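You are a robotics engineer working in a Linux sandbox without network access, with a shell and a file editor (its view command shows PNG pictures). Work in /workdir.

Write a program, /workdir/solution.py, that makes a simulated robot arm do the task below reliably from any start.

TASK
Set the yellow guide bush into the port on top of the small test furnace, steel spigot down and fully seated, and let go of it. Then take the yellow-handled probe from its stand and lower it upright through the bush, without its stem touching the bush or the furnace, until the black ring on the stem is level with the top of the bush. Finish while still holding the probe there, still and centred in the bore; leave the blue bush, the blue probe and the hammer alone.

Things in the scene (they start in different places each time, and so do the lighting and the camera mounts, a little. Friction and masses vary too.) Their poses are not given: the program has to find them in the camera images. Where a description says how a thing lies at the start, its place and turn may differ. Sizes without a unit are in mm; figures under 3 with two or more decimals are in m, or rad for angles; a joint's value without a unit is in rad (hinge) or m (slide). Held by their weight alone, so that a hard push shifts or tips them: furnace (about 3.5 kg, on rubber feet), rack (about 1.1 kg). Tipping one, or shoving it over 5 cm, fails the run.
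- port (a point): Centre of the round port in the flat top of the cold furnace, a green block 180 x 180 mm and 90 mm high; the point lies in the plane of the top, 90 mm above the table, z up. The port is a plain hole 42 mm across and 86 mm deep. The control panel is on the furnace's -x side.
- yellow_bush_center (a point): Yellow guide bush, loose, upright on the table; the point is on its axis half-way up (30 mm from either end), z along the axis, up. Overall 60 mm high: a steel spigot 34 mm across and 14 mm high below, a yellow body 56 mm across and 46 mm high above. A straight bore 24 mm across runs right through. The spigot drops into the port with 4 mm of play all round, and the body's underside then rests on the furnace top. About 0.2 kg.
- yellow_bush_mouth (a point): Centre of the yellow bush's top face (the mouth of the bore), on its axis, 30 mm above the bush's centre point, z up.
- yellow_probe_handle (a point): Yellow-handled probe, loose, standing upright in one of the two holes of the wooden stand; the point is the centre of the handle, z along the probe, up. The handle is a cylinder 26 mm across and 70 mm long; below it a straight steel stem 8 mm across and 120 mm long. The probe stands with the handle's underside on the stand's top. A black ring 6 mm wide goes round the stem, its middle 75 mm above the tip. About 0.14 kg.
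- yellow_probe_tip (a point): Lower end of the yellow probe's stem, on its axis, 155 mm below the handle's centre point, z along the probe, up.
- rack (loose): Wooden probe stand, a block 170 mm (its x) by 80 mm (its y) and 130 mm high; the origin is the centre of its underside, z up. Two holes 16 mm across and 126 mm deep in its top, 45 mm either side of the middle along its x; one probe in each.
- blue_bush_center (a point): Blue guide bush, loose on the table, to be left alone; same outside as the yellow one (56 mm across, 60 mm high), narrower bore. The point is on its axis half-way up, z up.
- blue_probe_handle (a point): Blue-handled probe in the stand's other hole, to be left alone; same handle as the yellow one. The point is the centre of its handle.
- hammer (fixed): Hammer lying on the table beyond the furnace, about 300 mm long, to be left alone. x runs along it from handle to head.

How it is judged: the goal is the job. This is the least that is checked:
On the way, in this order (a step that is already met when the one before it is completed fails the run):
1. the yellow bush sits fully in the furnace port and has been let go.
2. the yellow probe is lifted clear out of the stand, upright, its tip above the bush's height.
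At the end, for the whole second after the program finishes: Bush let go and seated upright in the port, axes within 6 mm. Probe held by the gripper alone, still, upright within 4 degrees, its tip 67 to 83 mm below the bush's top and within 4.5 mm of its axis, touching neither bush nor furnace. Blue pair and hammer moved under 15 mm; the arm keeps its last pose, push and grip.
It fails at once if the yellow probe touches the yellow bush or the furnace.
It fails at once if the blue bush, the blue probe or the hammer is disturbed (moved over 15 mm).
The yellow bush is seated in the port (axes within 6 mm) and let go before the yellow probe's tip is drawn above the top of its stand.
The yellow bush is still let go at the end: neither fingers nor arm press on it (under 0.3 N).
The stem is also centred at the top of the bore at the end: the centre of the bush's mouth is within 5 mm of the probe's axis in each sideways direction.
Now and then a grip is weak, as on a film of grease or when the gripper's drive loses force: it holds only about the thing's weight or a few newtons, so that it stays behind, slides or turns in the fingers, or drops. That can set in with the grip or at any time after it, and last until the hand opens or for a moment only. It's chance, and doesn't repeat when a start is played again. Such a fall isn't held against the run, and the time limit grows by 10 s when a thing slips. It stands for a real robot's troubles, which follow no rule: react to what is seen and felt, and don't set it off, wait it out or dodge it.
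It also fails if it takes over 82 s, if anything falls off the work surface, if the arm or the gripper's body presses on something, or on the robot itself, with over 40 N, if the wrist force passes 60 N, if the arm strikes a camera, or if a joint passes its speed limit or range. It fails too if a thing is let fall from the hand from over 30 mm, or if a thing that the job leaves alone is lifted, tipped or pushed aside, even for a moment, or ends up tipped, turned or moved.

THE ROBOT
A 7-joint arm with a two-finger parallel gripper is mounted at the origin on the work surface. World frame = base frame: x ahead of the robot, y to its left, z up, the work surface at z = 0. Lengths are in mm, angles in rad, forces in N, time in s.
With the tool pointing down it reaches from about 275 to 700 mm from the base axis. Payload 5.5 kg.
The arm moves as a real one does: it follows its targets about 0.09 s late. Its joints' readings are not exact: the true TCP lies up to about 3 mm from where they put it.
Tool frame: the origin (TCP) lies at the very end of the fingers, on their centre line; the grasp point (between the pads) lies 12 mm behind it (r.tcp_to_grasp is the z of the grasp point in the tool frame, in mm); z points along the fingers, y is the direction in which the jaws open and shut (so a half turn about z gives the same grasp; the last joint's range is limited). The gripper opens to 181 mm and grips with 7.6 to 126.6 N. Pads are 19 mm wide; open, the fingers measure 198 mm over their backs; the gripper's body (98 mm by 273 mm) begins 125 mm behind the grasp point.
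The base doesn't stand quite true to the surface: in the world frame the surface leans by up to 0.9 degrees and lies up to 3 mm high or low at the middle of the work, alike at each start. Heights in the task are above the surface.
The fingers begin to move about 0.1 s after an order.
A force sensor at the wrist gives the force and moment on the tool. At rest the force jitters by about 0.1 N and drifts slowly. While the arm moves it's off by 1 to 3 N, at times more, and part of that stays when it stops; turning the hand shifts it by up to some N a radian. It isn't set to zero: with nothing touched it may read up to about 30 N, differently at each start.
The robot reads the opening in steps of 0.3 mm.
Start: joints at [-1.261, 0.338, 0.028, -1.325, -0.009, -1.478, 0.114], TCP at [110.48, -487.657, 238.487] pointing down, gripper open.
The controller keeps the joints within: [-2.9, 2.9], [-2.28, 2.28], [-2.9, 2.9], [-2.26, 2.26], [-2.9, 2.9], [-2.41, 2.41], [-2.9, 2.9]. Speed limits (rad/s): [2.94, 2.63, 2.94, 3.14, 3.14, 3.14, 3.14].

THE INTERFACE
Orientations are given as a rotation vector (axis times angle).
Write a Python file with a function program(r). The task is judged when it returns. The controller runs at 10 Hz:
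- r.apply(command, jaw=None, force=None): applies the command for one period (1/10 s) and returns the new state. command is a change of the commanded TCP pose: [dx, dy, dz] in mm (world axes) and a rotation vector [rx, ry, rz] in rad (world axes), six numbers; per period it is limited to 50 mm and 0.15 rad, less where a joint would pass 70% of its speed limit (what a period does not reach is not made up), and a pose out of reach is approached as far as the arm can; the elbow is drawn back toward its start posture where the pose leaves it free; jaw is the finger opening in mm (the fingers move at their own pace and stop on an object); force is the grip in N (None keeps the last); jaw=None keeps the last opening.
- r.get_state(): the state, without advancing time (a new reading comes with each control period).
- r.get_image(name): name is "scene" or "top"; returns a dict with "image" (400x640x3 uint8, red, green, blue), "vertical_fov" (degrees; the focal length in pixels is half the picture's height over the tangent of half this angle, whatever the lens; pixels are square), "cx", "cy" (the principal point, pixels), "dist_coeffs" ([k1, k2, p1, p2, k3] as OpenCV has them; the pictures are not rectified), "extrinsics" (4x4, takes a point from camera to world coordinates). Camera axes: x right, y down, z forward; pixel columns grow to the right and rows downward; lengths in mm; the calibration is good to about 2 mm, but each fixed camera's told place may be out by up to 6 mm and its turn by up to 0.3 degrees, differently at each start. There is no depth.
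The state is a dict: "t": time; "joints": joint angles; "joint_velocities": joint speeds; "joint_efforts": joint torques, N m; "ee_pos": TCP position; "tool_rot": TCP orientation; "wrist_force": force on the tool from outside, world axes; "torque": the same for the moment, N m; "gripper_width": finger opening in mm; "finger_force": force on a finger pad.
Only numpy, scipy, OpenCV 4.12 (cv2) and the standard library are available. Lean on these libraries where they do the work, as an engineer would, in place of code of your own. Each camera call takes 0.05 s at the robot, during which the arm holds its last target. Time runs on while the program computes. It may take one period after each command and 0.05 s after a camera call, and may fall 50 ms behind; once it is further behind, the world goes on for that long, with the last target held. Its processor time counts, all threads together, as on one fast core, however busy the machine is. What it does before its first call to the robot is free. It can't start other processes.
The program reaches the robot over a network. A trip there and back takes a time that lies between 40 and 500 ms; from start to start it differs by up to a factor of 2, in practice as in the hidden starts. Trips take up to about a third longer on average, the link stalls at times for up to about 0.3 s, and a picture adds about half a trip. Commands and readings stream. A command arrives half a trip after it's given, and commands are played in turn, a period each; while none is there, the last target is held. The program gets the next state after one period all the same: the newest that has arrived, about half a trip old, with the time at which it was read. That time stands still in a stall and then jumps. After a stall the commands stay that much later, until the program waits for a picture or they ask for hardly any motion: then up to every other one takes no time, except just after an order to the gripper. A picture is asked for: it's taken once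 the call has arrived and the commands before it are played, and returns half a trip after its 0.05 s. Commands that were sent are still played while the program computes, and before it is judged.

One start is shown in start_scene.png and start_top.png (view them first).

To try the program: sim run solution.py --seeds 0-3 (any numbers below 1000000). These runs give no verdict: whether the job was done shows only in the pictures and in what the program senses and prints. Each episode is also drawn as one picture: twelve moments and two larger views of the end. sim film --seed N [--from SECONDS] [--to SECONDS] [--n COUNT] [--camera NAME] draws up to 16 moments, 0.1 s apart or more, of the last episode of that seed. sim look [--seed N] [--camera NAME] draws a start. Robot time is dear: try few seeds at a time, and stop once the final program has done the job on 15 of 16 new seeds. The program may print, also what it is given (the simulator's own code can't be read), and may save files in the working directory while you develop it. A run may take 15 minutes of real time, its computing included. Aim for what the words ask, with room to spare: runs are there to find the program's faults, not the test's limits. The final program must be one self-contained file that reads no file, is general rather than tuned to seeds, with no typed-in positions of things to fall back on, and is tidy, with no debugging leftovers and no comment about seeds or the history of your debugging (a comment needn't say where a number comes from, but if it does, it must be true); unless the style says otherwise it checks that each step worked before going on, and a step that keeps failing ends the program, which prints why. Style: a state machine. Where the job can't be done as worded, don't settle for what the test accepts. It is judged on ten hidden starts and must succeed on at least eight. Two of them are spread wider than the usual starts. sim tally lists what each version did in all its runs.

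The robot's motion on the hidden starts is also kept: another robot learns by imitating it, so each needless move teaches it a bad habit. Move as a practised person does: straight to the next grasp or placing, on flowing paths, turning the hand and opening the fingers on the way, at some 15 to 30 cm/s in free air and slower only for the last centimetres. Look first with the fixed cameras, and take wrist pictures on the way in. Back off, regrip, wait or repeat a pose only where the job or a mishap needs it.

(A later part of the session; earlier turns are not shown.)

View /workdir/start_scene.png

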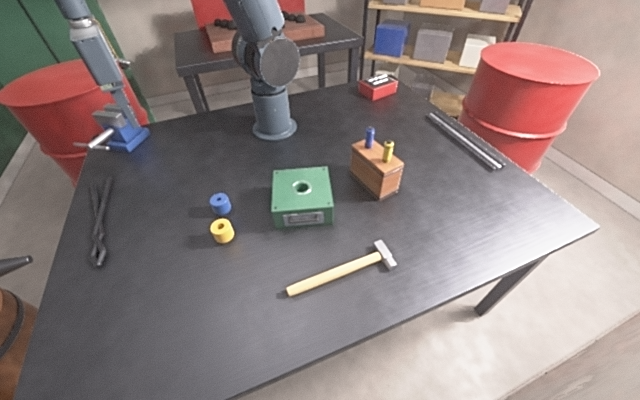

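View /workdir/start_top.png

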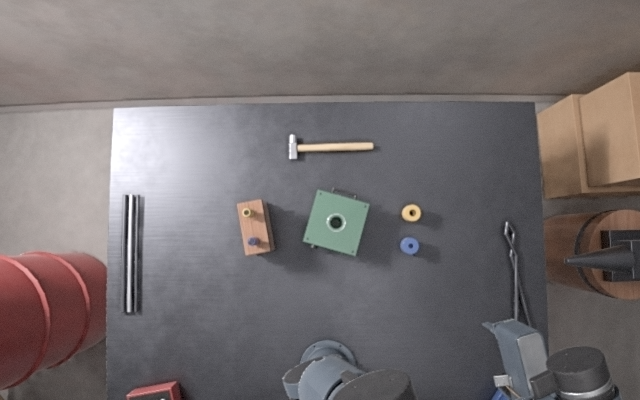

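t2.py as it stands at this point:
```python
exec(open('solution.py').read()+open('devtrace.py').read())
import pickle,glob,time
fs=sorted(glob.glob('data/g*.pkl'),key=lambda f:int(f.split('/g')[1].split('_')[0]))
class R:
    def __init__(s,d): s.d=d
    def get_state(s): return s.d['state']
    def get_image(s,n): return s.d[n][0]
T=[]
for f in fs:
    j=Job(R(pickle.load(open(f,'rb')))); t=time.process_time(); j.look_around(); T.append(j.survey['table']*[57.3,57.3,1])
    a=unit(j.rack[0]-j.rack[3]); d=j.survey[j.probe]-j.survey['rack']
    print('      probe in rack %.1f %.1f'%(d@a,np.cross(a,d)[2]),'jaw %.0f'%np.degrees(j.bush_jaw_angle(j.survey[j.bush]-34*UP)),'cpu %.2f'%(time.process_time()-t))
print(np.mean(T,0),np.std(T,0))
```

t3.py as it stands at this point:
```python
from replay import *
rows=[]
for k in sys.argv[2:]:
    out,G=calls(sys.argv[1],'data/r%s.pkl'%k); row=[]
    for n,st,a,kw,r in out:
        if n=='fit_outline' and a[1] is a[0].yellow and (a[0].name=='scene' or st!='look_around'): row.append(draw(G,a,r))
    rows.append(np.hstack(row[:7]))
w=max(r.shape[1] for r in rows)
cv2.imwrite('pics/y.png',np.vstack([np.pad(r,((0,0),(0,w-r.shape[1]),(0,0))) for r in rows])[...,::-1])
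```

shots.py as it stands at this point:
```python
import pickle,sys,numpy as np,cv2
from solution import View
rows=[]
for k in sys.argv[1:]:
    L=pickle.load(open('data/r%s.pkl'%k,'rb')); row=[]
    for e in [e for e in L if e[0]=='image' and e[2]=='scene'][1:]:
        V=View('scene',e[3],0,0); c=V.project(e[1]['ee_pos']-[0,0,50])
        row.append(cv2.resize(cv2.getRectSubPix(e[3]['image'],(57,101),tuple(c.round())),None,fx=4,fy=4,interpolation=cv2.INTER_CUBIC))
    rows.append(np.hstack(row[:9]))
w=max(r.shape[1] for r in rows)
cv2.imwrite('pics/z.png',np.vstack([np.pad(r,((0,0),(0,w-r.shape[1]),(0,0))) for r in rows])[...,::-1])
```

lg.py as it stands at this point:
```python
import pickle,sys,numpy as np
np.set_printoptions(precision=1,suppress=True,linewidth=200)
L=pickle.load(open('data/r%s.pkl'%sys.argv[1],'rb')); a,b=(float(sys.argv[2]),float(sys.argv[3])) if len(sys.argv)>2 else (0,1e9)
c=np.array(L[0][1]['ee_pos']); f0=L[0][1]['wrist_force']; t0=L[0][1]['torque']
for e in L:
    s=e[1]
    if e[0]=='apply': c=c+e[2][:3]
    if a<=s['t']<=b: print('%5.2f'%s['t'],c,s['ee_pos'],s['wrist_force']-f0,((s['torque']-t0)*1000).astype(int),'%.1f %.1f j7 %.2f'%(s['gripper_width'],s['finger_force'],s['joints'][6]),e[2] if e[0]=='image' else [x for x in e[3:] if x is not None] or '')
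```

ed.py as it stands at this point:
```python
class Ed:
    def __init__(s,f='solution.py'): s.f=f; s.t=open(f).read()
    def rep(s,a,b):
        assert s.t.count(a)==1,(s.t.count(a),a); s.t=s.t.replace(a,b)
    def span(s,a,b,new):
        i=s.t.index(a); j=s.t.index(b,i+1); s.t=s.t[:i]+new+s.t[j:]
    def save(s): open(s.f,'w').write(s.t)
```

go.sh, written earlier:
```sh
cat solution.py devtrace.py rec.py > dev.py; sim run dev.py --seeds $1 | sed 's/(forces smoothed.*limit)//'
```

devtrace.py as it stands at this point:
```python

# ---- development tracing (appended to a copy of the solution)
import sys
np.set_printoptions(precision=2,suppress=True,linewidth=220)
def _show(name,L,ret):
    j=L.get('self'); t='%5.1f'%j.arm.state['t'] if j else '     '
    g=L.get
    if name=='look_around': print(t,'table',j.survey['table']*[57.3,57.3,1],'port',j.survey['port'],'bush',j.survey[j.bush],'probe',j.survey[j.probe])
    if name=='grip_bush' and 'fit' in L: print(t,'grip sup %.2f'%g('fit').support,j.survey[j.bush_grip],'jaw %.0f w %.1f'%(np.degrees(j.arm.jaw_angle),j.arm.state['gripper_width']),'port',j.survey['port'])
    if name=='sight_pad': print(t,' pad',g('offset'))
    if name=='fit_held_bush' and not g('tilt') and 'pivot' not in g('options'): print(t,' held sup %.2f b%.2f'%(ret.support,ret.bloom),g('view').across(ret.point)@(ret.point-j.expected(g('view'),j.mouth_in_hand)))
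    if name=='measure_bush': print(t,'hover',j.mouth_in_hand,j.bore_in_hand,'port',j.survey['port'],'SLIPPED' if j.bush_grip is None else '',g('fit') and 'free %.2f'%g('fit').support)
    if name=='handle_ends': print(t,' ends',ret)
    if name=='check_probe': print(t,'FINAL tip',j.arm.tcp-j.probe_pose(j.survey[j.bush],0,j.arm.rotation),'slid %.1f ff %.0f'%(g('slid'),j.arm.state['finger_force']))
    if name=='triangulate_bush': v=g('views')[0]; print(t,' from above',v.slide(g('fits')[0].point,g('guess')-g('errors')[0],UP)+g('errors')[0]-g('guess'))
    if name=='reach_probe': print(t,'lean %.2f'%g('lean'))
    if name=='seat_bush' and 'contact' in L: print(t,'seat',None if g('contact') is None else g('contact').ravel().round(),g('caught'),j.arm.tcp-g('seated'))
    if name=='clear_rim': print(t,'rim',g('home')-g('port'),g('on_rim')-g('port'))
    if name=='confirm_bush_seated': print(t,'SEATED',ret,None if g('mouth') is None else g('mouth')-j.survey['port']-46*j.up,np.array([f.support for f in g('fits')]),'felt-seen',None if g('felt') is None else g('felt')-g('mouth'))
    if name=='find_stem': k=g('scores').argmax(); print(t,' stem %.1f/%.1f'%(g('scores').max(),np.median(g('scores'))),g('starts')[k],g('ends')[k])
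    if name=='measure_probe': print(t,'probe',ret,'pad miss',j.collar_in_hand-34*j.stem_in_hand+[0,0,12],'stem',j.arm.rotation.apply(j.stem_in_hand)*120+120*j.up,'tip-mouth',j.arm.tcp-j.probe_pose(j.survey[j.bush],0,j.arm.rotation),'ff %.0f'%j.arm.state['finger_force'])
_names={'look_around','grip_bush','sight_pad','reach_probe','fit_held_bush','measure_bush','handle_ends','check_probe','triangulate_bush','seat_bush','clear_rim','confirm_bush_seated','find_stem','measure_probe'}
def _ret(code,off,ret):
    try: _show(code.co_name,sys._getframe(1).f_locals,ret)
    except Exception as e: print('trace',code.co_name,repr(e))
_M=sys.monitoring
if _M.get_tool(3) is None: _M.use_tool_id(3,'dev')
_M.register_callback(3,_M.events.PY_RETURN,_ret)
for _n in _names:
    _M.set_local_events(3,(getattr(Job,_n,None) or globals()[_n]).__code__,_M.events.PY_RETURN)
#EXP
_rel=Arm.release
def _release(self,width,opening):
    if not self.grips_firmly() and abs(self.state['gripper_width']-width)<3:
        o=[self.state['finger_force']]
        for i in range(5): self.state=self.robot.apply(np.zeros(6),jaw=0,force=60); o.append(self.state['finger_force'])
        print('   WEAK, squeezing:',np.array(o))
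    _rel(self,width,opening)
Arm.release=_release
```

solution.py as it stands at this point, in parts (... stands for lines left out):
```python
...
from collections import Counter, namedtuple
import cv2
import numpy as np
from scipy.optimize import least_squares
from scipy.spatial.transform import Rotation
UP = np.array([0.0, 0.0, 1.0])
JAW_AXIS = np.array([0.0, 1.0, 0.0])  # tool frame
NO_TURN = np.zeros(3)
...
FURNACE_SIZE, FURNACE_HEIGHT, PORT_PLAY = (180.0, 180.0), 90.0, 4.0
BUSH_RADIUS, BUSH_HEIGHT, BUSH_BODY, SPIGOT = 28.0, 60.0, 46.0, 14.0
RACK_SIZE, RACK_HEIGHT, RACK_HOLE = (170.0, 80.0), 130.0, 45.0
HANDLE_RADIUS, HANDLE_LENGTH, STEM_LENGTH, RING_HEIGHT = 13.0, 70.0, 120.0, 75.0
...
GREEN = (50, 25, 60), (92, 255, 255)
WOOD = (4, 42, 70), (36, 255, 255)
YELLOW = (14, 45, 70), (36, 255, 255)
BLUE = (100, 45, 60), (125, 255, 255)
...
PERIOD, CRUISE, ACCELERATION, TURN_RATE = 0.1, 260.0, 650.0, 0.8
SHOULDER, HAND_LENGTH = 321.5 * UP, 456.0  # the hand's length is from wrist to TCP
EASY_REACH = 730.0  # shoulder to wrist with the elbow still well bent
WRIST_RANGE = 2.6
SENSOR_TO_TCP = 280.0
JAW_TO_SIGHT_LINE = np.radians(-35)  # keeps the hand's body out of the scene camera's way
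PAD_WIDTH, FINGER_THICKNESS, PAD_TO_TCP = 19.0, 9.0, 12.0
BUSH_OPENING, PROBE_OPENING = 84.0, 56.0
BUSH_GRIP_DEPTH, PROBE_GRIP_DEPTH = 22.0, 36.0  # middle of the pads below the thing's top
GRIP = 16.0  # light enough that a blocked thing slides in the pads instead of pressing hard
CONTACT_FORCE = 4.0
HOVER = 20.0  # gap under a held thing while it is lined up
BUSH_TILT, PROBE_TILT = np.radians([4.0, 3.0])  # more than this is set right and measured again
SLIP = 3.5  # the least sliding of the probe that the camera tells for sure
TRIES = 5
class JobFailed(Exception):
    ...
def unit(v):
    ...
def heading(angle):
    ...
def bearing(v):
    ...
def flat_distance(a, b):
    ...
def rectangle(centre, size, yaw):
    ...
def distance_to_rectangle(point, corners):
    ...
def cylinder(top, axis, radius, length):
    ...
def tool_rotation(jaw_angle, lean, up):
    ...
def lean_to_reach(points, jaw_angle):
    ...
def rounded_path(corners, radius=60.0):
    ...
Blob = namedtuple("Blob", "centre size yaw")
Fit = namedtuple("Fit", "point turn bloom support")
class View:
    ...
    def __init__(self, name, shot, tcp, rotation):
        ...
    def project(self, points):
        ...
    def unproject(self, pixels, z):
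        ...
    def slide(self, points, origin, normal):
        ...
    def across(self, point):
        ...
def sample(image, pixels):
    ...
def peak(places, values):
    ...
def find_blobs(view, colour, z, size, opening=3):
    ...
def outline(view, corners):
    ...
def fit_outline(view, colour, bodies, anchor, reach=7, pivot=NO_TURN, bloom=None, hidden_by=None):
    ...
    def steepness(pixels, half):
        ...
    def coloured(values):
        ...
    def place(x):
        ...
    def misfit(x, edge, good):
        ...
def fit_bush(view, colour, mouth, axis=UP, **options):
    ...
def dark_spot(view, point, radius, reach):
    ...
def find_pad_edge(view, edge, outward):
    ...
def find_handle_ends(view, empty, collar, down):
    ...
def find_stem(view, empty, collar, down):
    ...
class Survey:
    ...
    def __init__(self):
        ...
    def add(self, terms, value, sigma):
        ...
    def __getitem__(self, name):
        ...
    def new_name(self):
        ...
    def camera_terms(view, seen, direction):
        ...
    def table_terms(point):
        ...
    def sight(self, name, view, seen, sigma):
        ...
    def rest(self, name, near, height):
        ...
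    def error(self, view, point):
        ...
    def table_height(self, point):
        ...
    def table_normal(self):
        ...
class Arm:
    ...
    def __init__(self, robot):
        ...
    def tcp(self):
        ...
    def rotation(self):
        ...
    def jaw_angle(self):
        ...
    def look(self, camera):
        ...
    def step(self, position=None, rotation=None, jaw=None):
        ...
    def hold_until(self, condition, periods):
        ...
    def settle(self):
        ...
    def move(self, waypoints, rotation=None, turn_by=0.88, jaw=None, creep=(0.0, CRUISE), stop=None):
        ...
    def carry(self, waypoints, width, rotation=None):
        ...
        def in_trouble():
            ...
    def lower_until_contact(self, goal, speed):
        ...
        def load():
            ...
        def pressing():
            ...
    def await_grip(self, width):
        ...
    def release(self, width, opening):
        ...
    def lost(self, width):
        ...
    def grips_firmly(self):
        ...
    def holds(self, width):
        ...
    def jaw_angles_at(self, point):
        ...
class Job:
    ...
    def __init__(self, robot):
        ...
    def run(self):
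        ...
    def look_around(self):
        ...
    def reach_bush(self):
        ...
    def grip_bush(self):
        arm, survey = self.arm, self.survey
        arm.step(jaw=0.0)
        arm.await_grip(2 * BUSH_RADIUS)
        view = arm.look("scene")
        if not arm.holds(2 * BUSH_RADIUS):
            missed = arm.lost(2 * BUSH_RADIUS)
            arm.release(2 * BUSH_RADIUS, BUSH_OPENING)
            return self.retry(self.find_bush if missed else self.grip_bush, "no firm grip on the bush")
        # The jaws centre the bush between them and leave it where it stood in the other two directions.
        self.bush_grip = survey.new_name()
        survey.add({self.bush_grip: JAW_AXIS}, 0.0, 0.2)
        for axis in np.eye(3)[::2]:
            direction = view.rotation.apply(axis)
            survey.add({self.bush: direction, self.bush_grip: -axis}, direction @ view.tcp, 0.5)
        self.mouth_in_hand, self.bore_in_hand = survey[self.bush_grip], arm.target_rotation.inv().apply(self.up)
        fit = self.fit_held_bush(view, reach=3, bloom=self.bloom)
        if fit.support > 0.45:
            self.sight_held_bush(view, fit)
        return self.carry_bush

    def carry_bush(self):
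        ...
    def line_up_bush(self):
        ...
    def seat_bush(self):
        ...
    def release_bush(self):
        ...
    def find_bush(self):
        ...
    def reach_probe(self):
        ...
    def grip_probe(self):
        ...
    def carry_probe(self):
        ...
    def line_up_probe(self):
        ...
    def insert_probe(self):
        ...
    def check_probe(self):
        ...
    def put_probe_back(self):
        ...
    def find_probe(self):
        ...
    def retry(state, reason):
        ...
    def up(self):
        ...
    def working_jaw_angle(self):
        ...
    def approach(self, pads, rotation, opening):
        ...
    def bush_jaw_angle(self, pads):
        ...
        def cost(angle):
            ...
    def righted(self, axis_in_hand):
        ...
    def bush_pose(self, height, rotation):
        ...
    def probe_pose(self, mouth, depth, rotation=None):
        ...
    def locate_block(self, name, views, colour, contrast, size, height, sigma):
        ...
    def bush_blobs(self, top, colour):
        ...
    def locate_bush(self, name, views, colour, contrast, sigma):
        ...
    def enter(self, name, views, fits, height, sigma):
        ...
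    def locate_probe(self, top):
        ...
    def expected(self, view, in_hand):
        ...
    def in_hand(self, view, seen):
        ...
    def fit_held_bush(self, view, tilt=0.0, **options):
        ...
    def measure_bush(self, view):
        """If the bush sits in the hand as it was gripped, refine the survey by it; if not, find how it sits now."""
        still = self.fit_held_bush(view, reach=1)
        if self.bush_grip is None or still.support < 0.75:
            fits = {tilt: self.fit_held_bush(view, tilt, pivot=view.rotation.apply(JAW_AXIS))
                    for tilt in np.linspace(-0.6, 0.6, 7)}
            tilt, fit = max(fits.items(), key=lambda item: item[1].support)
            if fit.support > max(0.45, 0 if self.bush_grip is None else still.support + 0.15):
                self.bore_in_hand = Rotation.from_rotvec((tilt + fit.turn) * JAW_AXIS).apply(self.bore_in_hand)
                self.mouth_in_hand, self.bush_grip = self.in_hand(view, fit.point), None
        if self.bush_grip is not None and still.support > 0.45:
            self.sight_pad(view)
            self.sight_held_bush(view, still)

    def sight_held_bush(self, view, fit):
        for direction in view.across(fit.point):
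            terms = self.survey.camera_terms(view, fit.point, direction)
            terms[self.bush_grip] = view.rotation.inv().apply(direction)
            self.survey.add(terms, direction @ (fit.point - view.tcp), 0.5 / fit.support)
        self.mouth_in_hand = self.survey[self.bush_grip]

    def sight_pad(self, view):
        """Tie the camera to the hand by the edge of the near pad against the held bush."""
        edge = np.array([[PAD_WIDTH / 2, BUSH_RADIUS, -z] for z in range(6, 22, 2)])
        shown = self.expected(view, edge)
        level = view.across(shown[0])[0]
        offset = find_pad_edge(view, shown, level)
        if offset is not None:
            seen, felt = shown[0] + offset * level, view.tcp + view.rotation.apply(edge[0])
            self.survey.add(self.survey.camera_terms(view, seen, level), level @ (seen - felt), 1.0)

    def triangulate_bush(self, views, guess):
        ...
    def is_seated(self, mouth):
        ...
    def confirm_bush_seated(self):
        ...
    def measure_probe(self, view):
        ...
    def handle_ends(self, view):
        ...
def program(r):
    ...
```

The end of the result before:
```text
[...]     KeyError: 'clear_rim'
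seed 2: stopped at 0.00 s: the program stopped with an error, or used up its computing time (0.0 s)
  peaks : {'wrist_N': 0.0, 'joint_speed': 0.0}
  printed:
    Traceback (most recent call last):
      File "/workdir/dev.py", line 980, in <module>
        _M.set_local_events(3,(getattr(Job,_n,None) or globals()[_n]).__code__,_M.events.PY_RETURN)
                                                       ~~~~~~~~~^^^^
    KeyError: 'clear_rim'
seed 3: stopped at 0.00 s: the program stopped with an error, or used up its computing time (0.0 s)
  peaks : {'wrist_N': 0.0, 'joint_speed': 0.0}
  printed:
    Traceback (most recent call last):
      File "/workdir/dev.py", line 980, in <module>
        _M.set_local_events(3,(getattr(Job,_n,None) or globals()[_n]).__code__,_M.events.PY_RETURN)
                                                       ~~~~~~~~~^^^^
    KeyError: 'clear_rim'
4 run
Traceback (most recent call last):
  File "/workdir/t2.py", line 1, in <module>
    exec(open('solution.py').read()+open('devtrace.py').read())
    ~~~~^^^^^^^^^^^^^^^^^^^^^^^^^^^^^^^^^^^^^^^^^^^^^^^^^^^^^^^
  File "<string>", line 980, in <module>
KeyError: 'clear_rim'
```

```bash
cd /workdir; sed -i "s/,'clear_rim',/,/" devtrace.py; wc -l solution.py; grep -E "^\s*def " solution.py | sort | uniq -d; python3 t2.py > o.txt && grep jaw o.txt| cut -c28-50 | tr '\n' ' ' && sh go.sh 0-3
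```

```text
950 solution.py
    def __init__(self, robot):
.1 jaw -67 cpu 0.12 9 jaw -69 cpu 0.11 0.4 jaw -45 cpu 0.10 0.2 jaw -52 cpu 0.11 0.2 jaw -58 cpu 0.11 .5 jaw -55 cpu 0.11 6 jaw -59 cpu 0.11 0.6 jaw -61 cpu 0.11 .3 jaw -66 cpu 0.11 .3 jaw -64 cpu 0.10 0.9 jaw -57 cpu 0.11 .2 jaw -49 cpu 0.11 seed 0: ran (18.05 s, 0.12 s of it while the program computed)
  peaks : {'wrist_N': 7.71, 'joint_speed': 0.23}
  printed:
      0.3 table [0.13 0.51 2.08] port [634.61  80.24  93.17] bush [ 591.16 -331.6    59.33] probe [609.11 313.89 205.15]
      4.0  held sup 0.94 b0.05 [0.49 0.23]
      4.0 grip sup 0.94 [  1.37  -0.   -34.71] jaw -67 w 54.5 port [634.77  79.78  93.14]
      7.1  held sup 0.85 b-0.04 [-0.84 -3.49]
      7.1  pad -5.5
      7.1 hover [  5.69  -0.02 -31.15] [-0.  0. -1.] port [638.23  83.19  91.96]  None
      8.7 seat [  0.   1.  10. 387. 130.   2.] None [-0.26 -0.37 -1.77]
     11.5 lean -0.24
     11.9  from above [-0.3  -0.62  0.  ]
     11.9 SEATED True [ 0.1  -0.62 -0.67] [0.79 0.81] felt-seen [-0.29 -0.1  -0.42]
     14.5  ends [5.92 0.58]
           stem 4.9/1.5 [-4.] [-2.4]
     14.5 probe True pad miss [-6.21  0.    1.47] stem [1.81 0.83 0.03] tip-mouth [-3.15 -2.8  17.51] ff 16
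     16.7  ends [4.23 4.77]
    done: the bush is seated and the probe is held at its mark
     16.7 FINAL tip [ -0.23   0.55 -75.11] slid -1.1 ff 16
    log 464166
seed 1: ran (18.13 s, 0.12 s of it while the program computed)
  peaks : {'wrist_N': 26.95, 'joint_speed': 0.23}
  printed:
      0.3 table [-0.01  0.46 -0.9 ] port [608.23  92.48  89.84] bush [ 464.19 -233.33   57.25] probe [470.19 318.71 201.73]
      3.9  held sup 0.81 b0.56 [ 3.46 -0.37]
      3.9 grip sup 0.81 [  2.55  -0.02 -34.05] jaw -69 w 54.5 port [609.12  89.57  89.97]
      6.9  held sup 0.82 b0.48 [ 1.18 -1.58]
      6.9  pad -3.5
      6.9 hover [  7.14  -0.03 -33.75] [ 0.  0. -1.] port [612.56  91.15  90.54]  None
      8.4 seat [ -2.   0.  21. 567. 484. -40.] None [ 0.21 -0.35 -0.42]
     11.3 lean -0.10
     11.8  from above [ 0.87 -0.92 -0.  ]
     11.8 SEATED True [ 1.67 -1.86  0.78] [0.84 0.76] felt-seen [-0.33  1.21 -1.16]
     14.6  ends [4.07 4.43]
           stem 8.6/2.5 [1.2] [-1.2]
     14.6 probe True pad miss [1.86 0.   4.09] stem [-2.65 -0.93  0.02] tip-mouth [-1.31  0.8  16.69] ff 16
     16.8  ends [-0.82  3.82]
    done: the bush is seated and the probe is held at its mark
     16.8 FINAL tip [ -0.17   0.33 -75.01] slid -0.5 ff 16
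    log 446602
seed 2: ran (18.98 s, 0.12 s of it while the program computed)
  peaks : {'wrist_N': 34.16, 'joint_speed': 0.28}
  printed:
      0.3 table [0.14 0.41 0.74] port [519.31 -86.66  90.18] bush [ 638.09 -281.15   59.09] probe [572.01 369.21 203.54]
      4.2  held sup 0.89 b0.05 [0.57 1.26]
      4.2 grip sup 0.89 [  0.59  -0.01 -34.97] jaw -45 w 54.5 port [520.12 -87.49  90.25]
      6.6  held sup 0.77 b-0.00 [-1.14 -5.91]
      6.6  pad 1.0
      6.6 hover [ -2.65  -0.01 -27.75] [-0.  0. -1.] port [516.46 -87.78  86.13]  None
      7.9 seat [  -3.    4.   37. 1289. 1114.  -16.] None [ 0.21 -0.23  0.75]
     11.5 lean -0.22
     11.9  from above [-1.17  1.22  0.  ]
     11.9 SEATED True [-2.23  0.85 -0.97] [0.84 0.8 ] felt-seen [ 1.6  -0.35  1.15]
     15.3  ends [ 7.19 -0.19]
           stem 9.5/2.6 [-1.2] [-2.4]
     15.3 probe True pad miss [-1.12 -0.    0.1 ] stem [-0.66 -0.79 -0.01] tip-mouth [-1.35 -2.19 20.75] ff 16
     17.7  ends [9.29 4.21]
    done: the bush is seated and the probe is held at its mark
     17.7 FINAL tip [ -0.35   1.58 -75.16] slid 1.9 ff 16
    log 458017
seed 3: ran (18.57 s, 0.12 s of it while the program computed)
  peaks : {'wrist_N': 28.25, 'joint_speed': 0.25}
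  printed:
      0.4 table [ 0.15  0.48 -0.07] port [574.92   9.47  90.23] bush [ 375.45 -253.62   57.41] probe [586.58 341.95 203.03]
      3.5  held sup 0.94 b0.27 [ 0.21 -0.29]
      3.5 grip sup 0.94 [  2.07  -0.   -34.11] jaw -58 w 56.4 port [574.93   9.38  90.24]
      6.5  held sup 0.93 b0.07 [ 1.4  -1.83]
      6.5  pad -6.0
      6.5 hover [  9.66  -0.02 -34.08] [-0.  0. -1.] port [580.07  13.03  91.19]  None
      8.1 seat [  -3.    2.   32. 1012.  794.  -40.] None [-0.   -0.38 -0.82]
     11.3 lean -0.22
     11.9  from above [-2.52 -0.64  0.  ]
     11.9 SEATED True [-2.84 -0.46 -1.59] [0.84 0.86] felt-seen [2.31 0.29 1.3 ]
     14.9  ends [7.43 2.07]
           stem 7.2/2.1 [2.] [0.4]
     14.9 probe True pad miss [2.66 0.   1.65] stem [-1.21 -1.02 -0.  ] tip-mouth [ 0.72 -0.73 20.64] ff 16
     17.2  ends [5.64 0.86]
    done: the bush is seated and the probe is held at its mark
     17.2 FINAL tip [ -0.11   0.48 -75.09] slid 0.3 ff 16
    log 471044
seed 0 drawn, picture: /workdir/pics/film_30_0.png
seed 1 drawn, picture: /workdir/pics/film_30_1.png
seed 2 drawn, picture: /workdir/pics/film_30_2.png
seed 3 drawn, picture: /workdir/pics/film_30_3.png
4 run
```

```bash
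cd /workdir; mkdir -p data/v3; cp data/r*.pkl data/v3; python3 t3.py v3.py 464166 446602 458017 471044 >/dev/null; python3 shots.py 464166 446602 458017 471044; python3 lg.py 458017 3.5 8.3
```

View /workdir/pics/y.png

View /workdir/pics/z.png

```text
 3.58 [ 638.2 -280.9   28.2] [ 640.8 -280.6   46.3] [-1.2  2.7  0.7] [ 80 237 -56] 84.1 0.0 j7 -0.94 
 3.67 [ 638.2 -280.9   25.1] [ 639.4 -281.    35.2] [-2.2  1.3  0.2] [ 70 238 -74] 84.1 0.0 j7 -0.94 
 3.77 [ 638.2 -280.9   25.1] [ 638.  -280.8   27.2] [-2.6  3.1 -0.4] [ 82 252 -56] 84.1 0.0 j7 -0.95 [0.0, 16.0]
 3.88 [ 638.2 -280.9   25.1] [ 636.8 -280.4   24.2] [-1.9  2.8  0.1] [ 80 218 -68] 81.6 0.0 j7 -0.95 
 3.98 [ 638.2 -280.9   25.1] [ 635.6 -279.6   23.8] [-1.4  2.8 -0. ] [ 99 217 -40] 63.9 0.0 j7 -0.95 
 4.08 [ 638.2 -280.9   25.1] [ 635.5 -279.5   24.1] [-1.8  2.4 -1.8] [119 296 -44] 55.1 15.9 j7 -0.96 
 4.24 [ 638.2 -280.9   25.1] [ 637.  -280.9   25. ] [-1.6  2.3 -1. ] [ 71 209 -55] 54.5 16.0 j7 -0.96 scene
 4.24 [ 638.2 -280.9   25.1] [ 637.  -280.9   25. ] [-1.6  2.3 -1. ] [ 71 209 -55] 54.5 16.0 j7 -0.96 
 4.33 [ 638.2 -280.9   28.1] [ 637.2 -281.2   25. ] [-1.8  2.3 -1. ] [ 25 286 -56] 54.5 16.0 j7 -0.96 
 4.44 [ 638.2 -280.9   36.9] [ 639.2 -280.5   26.2] [-1.8  3.1 -1.9] [121 293 -61] 54.5 16.0 j7 -0.97 
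 4.54 [ 638.2 -280.9   51.6] [ 638.2 -280.6   30.1] [-2.4  2.4 -3. ] [ 77 242 -55] 54.5 16.0 j7 -0.97 
 4.63 [ 638.2 -280.9   72.2] [ 636.4 -280.5   39.3] [-2.3  2.5 -2.8] [ 80 269 -80] 54.5 16.0 j7 -0.97 
 4.74 [ 638.1 -280.8   96.8] [ 636.4 -281.7   59.7] [-0.8  2.5 -2.1] [125 196 -51] 54.5 16.0 j7 -0.98 
 4.83 [ 636.2 -277.7  117.7] [ 635.4 -284.5   81.8] [-1.3  2.8 -1.6] [ 38 281 -58] 54.5 16.0 j7 -0.98 
 4.93 [ 632.  -270.9  132.6] [ 635.4 -284.1  105.3] [-2.3  1.7 -1.4] [  3 201 -66] 54.5 16.0 j7 -0.98 
 5.03 [ 625.7 -260.6  143.1] [ 633.9 -277.7  122.8] [-2.7  1.2 -2.9] [-74 273 -59] 54.5 16.0 j7 -0.98 
 5.13 [ 616.7 -246.1  149.4] [ 634.  -266.1  138.1] [ 0.3  1.1 -0.8] [ 22 -75 -58] 54.5 16.0 j7 -0.98 
 5.23 [ 604.7 -226.5  151.3] [ 623.9 -252.4  147.6] [-1.8  2.5 -1.7] [ 59 288 -64] 54.5 16.0 j7 -0.97 
 5.33 [ 591.7 -205.5  151.3] [ 613.4 -236.1  151.9] [-1.   2.1 -2.3] [ 22 159 -60] 54.5 16.0 j7 -0.95 
 5.44 [ 578.7 -184.4  151.3] [ 599.  -214.3  153.4] [-2.3  2.8 -1.5] [ 63 230 -65] 54.5 16.0 j7 -0.93 
 5.54 [ 565.7 -163.3  151.3] [ 585.7 -193.1  154.2] [-3.2  2.4 -1. ] [ 98 242 -72] 54.5 16.0 j7 -0.91 
 5.64 [ 552.8 -142.3  151.3] [ 573.  -172.   154.5] [-1.7  4.6 -2.3] [228 263 -38] 54.5 16.0 j7 -0.89 
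 5.74 [ 540.1 -121.8  151. ] [ 561.1 -152.2  154.6] [-0.5  1.5 -1.2] [ 58 192 -66] 54.5 16.0 j7 -0.87 
 5.83 [ 530.1 -105.5  149.9] [ 549.5 -133.3  154. ] [-1.3  3.3 -1.8] [128 239 -54] 54.5 16.0 j7 -0.84 
 5.93 [523.3 -94.4 147.9] [ 537.7 -114.3  153.8] [-2.9  1.4 -2.7] [172 313 -74] 54.5 16.0 j7 -0.82 
 6.04 [519.8 -88.8 144.7] [528.7 -98.8 153.1] [-2.9  4.2 -0.9] [196 309 -56] 54.5 16.0 j7 -0.80 
 6.13 [519.5 -88.2 138.3] [524.2 -90.8 150.7] [-2.3  3.1 -1.2] [203 287 -37] 54.5 16.0 j7 -0.79 
 6.23 [519.6 -88.2 135.3] [521.9 -87.8 145.7] [-1.7  3.  -1.3] [179 267 -64] 54.5 16.0 j7 -0.78 
 6.34 [519.6 -88.2 135.3] [521.  -88.6 140.7] [-1.8  3.  -2.1] [ 75 255 -66] 54.5 16.0 j7 -0.78 
 6.43 [519.6 -88.2 135.3] [520.1 -89.2 137.5] [-1.3  2.4 -2. ] [ 70 200 -46] 54.5 16.0 j7 -0.78 
 6.59 [519.6 -88.2 135.3] [518.8 -89.  135.5] [-2.   2.5 -2. ] [108 253 -50] 54.5 16.0 j7 -0.79 scene
 6.59 [519.6 -88.2 135.3] [518.8 -89.  135.5] [-2.   2.5 -2. ] [108 253 -50] 54.5 16.0 j7 -0.79 
 6.69 [519.2 -87.5 133.6] [518.7 -88.8 135.4] [-2.2  2.3 -2.1] [ 60 270 -51] 54.5 16.0 j7 -0.79 
 6.78 [518.8 -86.9 130.8] [519.9 -88.  135.3] [-1.5  2.6 -2. ] [115 267 -51] 54.5 16.0 j7 -0.79 
 6.89 [518.7 -86.7 127.8] [520.6 -87.6 133.6] [-1.1  2.5 -0.7] [ 81 207 -60] 54.5 16.0 j7 -0.79 
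 6.98 [518.6 -86.6 124.9] [519.4 -87.3 130.3] [-1.6  2.3 -1.4] [ 95 261 -55] 54.5 16.0 j7 -0.79 
 7.09 [518.6 -86.5 121.9] [518.8 -86.9 126.5] [-1.9  2.5 -1.7] [ 98 230 -65] 54.5 16.0 j7 -0.79 
 7.19 [518.6 -86.5 119. ] [518.8 -86.8 123.4] [-1.7  2.7 -1.5] [112 250 -48] 54.5 16.0 j7 -0.79 
 7.28 [518.6 -86.5 116. ] [518.7 -86.8 120.8] [-2.1  2.3 -1.2] [ 90 222 -72] 54.5 16.0 j7 -0.80 
 7.38 [518.6 -86.5 113.1] [518.6 -86.8 118. ] [-2.   2.8 -1.8] [ 97 228 -45] 54.5 16.0 j7 -0.80 
 7.48 [518.6 -86.5 110.1] [518.7 -86.8 115.2] [-1.8  2.6 -1.8] [ 90 228 -71] 54.5 16.0 j7 -0.80 
 7.58 [518.6 -86.5 107.2] [518.6 -86.8 112.2] [-1.6  2.3 -1.3] [ 90 238 -67] 54.5 16.0 j7 -0.80 
 7.69 [518.6 -86.5 104.2] [518.6 -86.8 109. ] [-1.9  2.3 -2. ] [ 91 253 -52] 54.5 16.0 j7 -0.80 
 7.79 [518.6 -86.5 102.4] [518.7 -86.9 106.4] [-5.5  6.9 34.7] [1397 1367  -66] 54.5 16.0 j7 -0.80 
 7.88 [518.6 -86.5 106.4] [518.8 -86.8 105.1] [-8.2  7.  34.2] [1668 2162  -63] 54.5 16.0 j7 -0.80 
 7.98 [518.6 -86.5 106.4] [518.7 -86.7 104.8] [ 2.3  5.  26.4] [ 917 -787  -98] 54.5 16.0 j7 -0.81 [84.0, 16.0]
 8.08 [518.6 -86.5 106.4] [518.1 -86.6 104.7] [-4.4  2.6 -2.3] [ 81 512 -62] 56.1 0.0 j7 -0.81 
 8.18 [518.6 -86.5 106.4] [517.6 -86.6 104.8] [-1.5  2.2  0.1] [ 82 198 -63] 73.1 0.0 j7 -0.81 
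 8.28 [518.6 -86.5 109.6] [516.  -86.7 104.7] [-2.7  2.5 -0.3] [ 90 309 -68] 82.5 0.0 j7 -0.81
```

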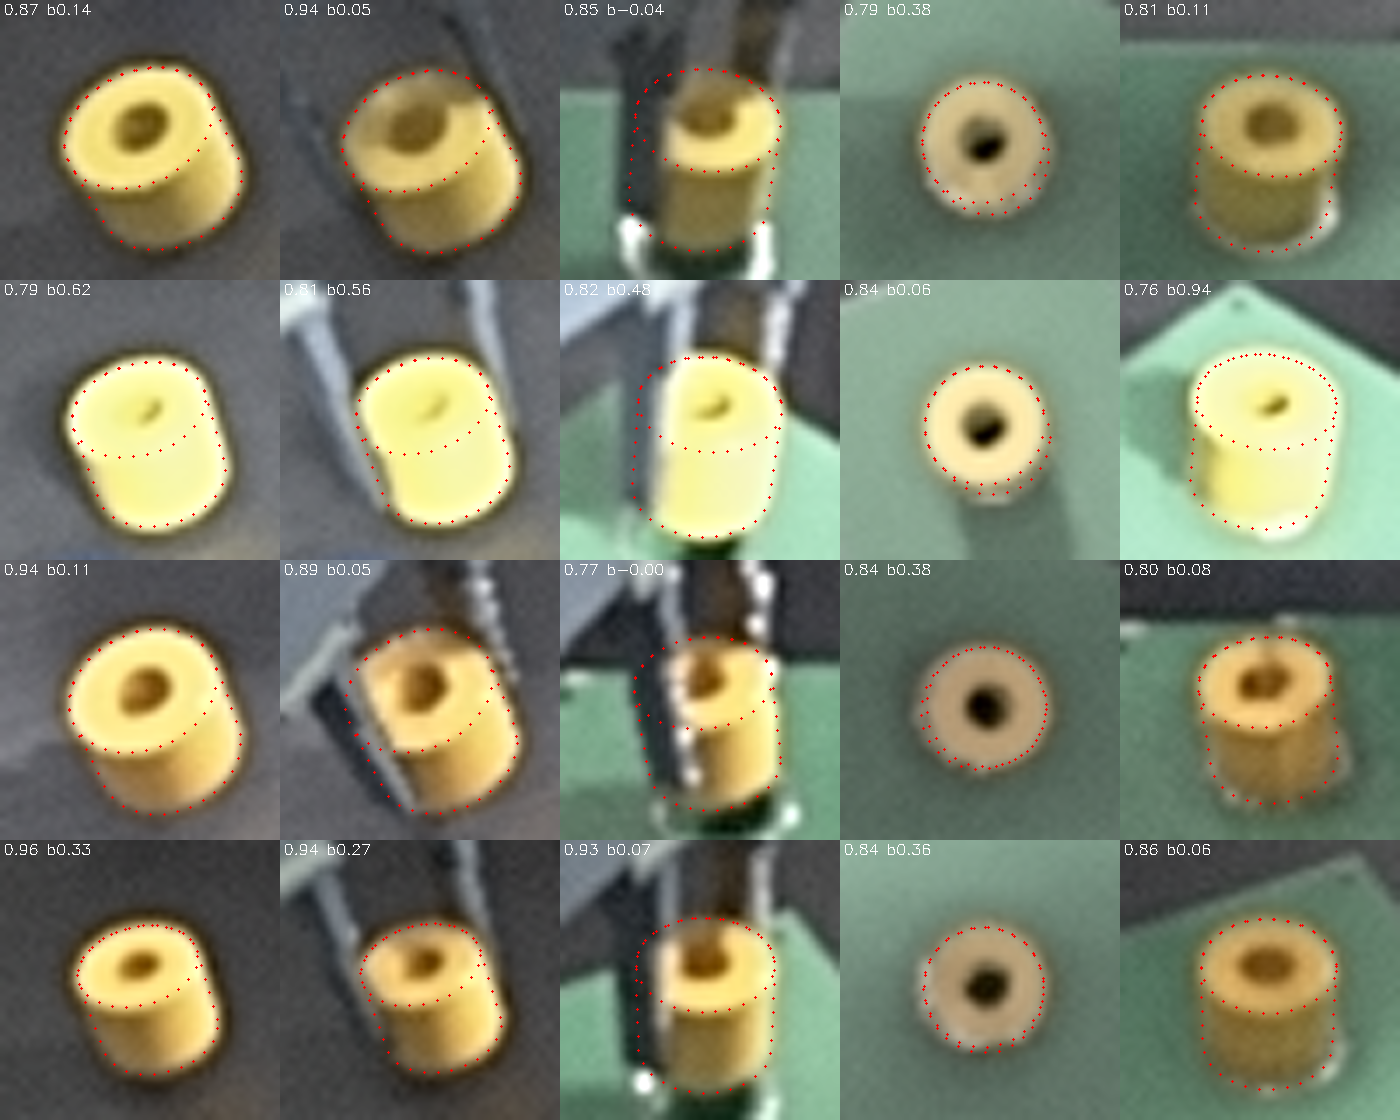

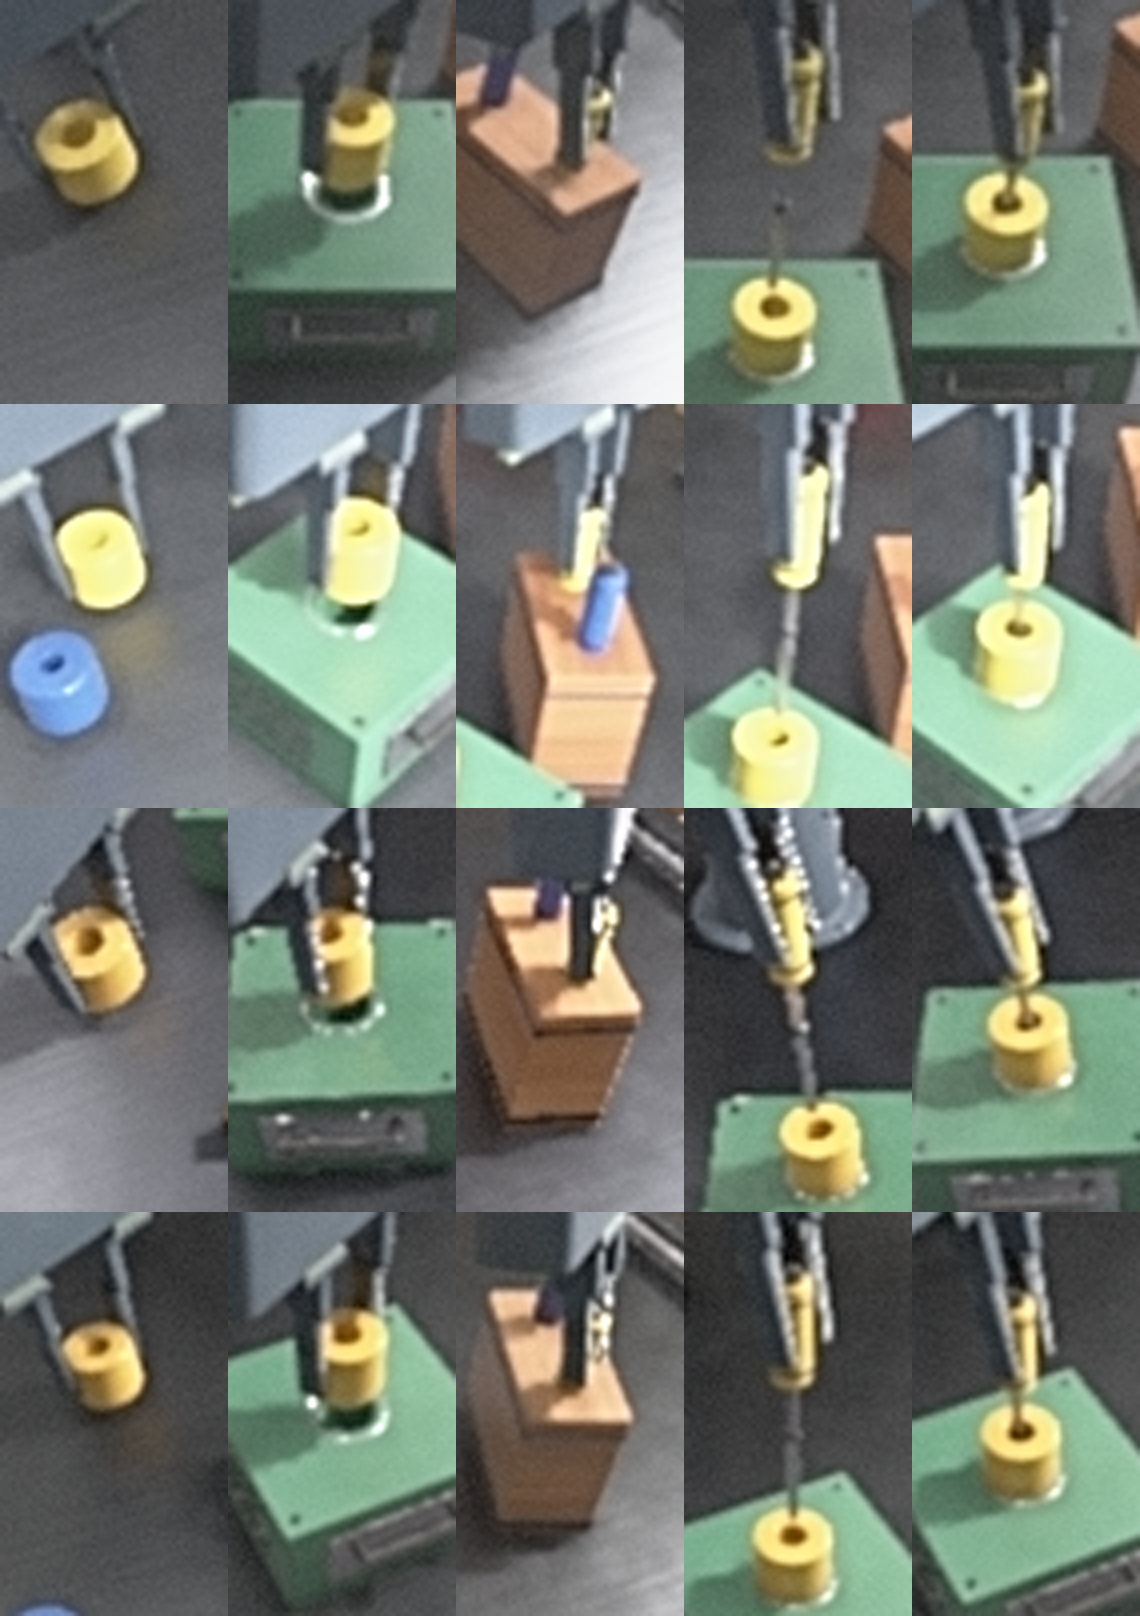

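```bash
cd /workdir; python3 - <<'E'
from ed import Ed
e=Ed()
if 'sinking' not in e.t:
    e.span("    def sight_held_bush","    def sight_pad",'''    def sight_held_bush(self, view, fit, sinking):
        """Tie the camera to the hand by the held bush, which may have sunk in the pads by about `sinking`."""
        survey = self.survey
        slip = survey.new_name()
        for axis, sigma in zip(np.eye(3), (0.3, 0.3, sinking)):
            survey.add({slip: axis}, 0.0, sigma)
        for direction in view.across(fit.point):
            terms = {self.bush_grip: view.rotation.inv().apply(direction), slip: direction,
                     **survey.camera_terms(view, fit.point, direction)}
            survey.add(terms, direction @ (fit.point - view.tcp), 0.45 / fit.support)
        self.mouth_in_hand = survey[self.bush_grip] + view.rotation.inv().apply(survey[slip])

''')
    e.rep("self.sight_held_bush(view, fit)","self.sight_held_bush(view, fit, sinking=0.3)")
    e.rep("self.sight_held_bush(view, still)","self.sight_held_bush(view, still, sinking=3.0)")
    e.save()
E
cat > ev.py <<'E'
# feed the key pictures of logged clean runs to the current measuring code
import pickle,sys,glob,numpy as np,cv2, solution as S
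np.set_printoptions(precision=1,suppress=True,linewidth=250,sign=' ',floatmode='fixed')
RV=S.Rotation.from_rotvec
def load(f):
    L=pickle.load(open(f,'rb')); V=[]
    for i,e in enumerate(L):
        if e[0]=='image':
            a,b=L[i-1][1],e[1]; V.append(S.View(e[2],e[3],(a['ee_pos']+b['ee_pos'])/2,RV([a['tool_rot'],b['tool_rot']]).mean())); V[-1].i=i; V[-1].state=b
    return L,V
def ev(f,hook=None):
    L,V=load(f); tops=[i for i,v in enumerate(V) if v.name=='top']
    if len(tops)!=2 or len(V)<tops[1]+4: return
    k=tops[1]; V=V[:2]+V[k-2:k+2]+V[-2:]
    class R:
        get_state=lambda s:L[0][1]
    j=S.Job(R()); it=iter(V); A=j.arm
    def look(c): v=next(it); A.state=v.state; A.target_rotation=v.rotation; return v
    A.look=look; A.step=A.await_grip=lambda *a,**k:None; A.holds=lambda w:True
    j.look_around(); p0=j.survey['port'].copy(); j.grip_bush(); v=look(0)
    h=hook(j,v) if hook else None
    j.measure_bush(v)
    rel=next(L[i-1][1] for i in range(v.i,len(L)) if L[i][0]=='apply' and L[i][3]); r=RV(rel['tool_rot'])
    felt=rel['ee_pos']+r.apply(j.mouth_in_hand); j.let_go=r.apply([0,1,0]),felt; ax=r.as_matrix().T[:2]
    g=j.survey['port']+46*j.up; m,fits=j.triangulate_bush(V[4:6],g); e=j.survey.error(V[4],g); above=V[4].slide(fits[0].point,g-e,S.UP)+e
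    probe=j.survey[j.probe].copy(); j.confirm_bush_seated()
    s=V[5].state; r=RV(s['tool_rot']); j.stem_in_hand=r.inv().apply(-j.up); j.collar_in_hand=c0=r.inv().apply(probe-70*j.up-s['ee_pos'])*[1,0,1]; d0=j.stem_in_hand
    ok=j.measure_probe(V[6]); en=j.handle_ends(V[7])
    row=np.r_[ax@(above-felt),ax@(m-felt),(j.collar_in_hand-34*j.stem_in_hand-c0+34*d0)[[0,2]],120*(j.stem_in_hand-d0)[0],en[0]-j.handle_top,j.survey['port']-p0]
    print(f[5:],'top-felt',row[:2],'tri-felt',row[2:4],'padmiss',row[4:6],'tilt,slid',row[6:8],'dport',row[8:],h); return row
def all_(fs,hook=None):
    R=np.array([r for r in (ev(f,hook) for f in fs) if r is not None]); print('mean',R.mean(0),'\nstd ',R.std(0))
if __name__=='__main__': all_(sys.argv[1:])
E
cat > t6.py <<'E'
from ev import *
ims=[]
def hook(j,v):
    e=j.expected(v,np.array([[0,28,-z] for z in np.arange(60,-15,-.25)])); o=np.arange(-45,45,.25)
    im=S.sample(v.rgb,v.project(e[:,None]+o[:,None]*v.across(e[0])[0])).clip(0,255).astype(np.uint8).copy()
    for p in ([9.5,28,0],[9.5,36.6,0],[-9.5,36.6,0]):
        x=int(((j.expected(v,np.array(p))-e[240])@v.across(e[0])[0]+45)*4); im[::6,x]=(255,0,0)
    im[240,::6]=(255,0,0); ims.append(im)
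S.Job.sight_pad=lambda s,v:None
all_(sorted(glob.glob('data/v3/*.pkl')),hook); cv2.imwrite('pics/z.png',np.hstack(ims)[...,::-1])
E
python3 ev.py data/v3/*.pkl; python3 t6.py
```

View /workdir/pics/z.png

```text
v3/r446602.pkl top-felt [ 0.5  1.2] tri-felt [-0.1  1.6] padmiss [ 2.0  3.6] tilt,slid [-3.0 -0.4] dport [ 3.2 -1.1  0.5] None
v3/r458017.pkl top-felt [ 0.0 -0.7] tri-felt [-0.8 -0.1] padmiss [-1.5 -1.2] tilt,slid [-0.8  1.6] dport [-1.4 -1.8 -1.6] None
v3/r464166.pkl top-felt [ 0.1  0.8] tri-felt [ 0.5  0.6] padmiss [-6.6  0.5] tilt,slid [ 2.5 -0.6] dport [ 3.6  3.1 -2.2] None
v3/r471044.pkl top-felt [-2.2 -0.8] tri-felt [-2.1 -0.7] padmiss [ 1.9  1.2] tilt,slid [-0.5  0.6] dport [ 5.6  3.2  0.4] None
mean [-0.4  0.1 -0.6  0.4 -1.1  1.0 -0.4  0.3  2.7  0.8 -0.7] 
std  [ 1.1  0.9  1.0  0.8  3.5  1.7  2.0  0.9  2.6  2.3  1.2]
v3/r446602.pkl top-felt [ 0.7  1.4] tri-felt [ 0.1  1.8] padmiss [ 1.7  4.0] tilt,slid [-2.1 -0.5] dport [ 0.5 -2.2  0.6] None
v3/r458017.pkl top-felt [-0.0 -0.7] tri-felt [-0.8 -0.1] padmiss [-0.9 -0.8] tilt,slid [-1.3  1.7] dport [-0.6 -1.0 -1.5] None
v3/r464166.pkl top-felt [ 0.3  1.1] tri-felt [ 0.7  1.0] padmiss [-6.7  1.0] tilt,slid [ 2.5 -0.6] dport [-1.1  1.1 -2.0] None
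v3/r471044.pkl top-felt [-1.9 -0.5] tri-felt [-1.8 -0.3] padmiss [ 1.9  1.2] tilt,slid [-0.5  0.6] dport [ 0.9  0.2  0.5] None
mean [-0.2  0.3 -0.5  0.6 -1.0  1.4 -0.3  0.3 -0.1 -0.5 -0.6] 
std  [ 1.0  0.9  1.0  0.9  3.5  1.7  1.7  0.9  0.8  1.2  1.2]
```

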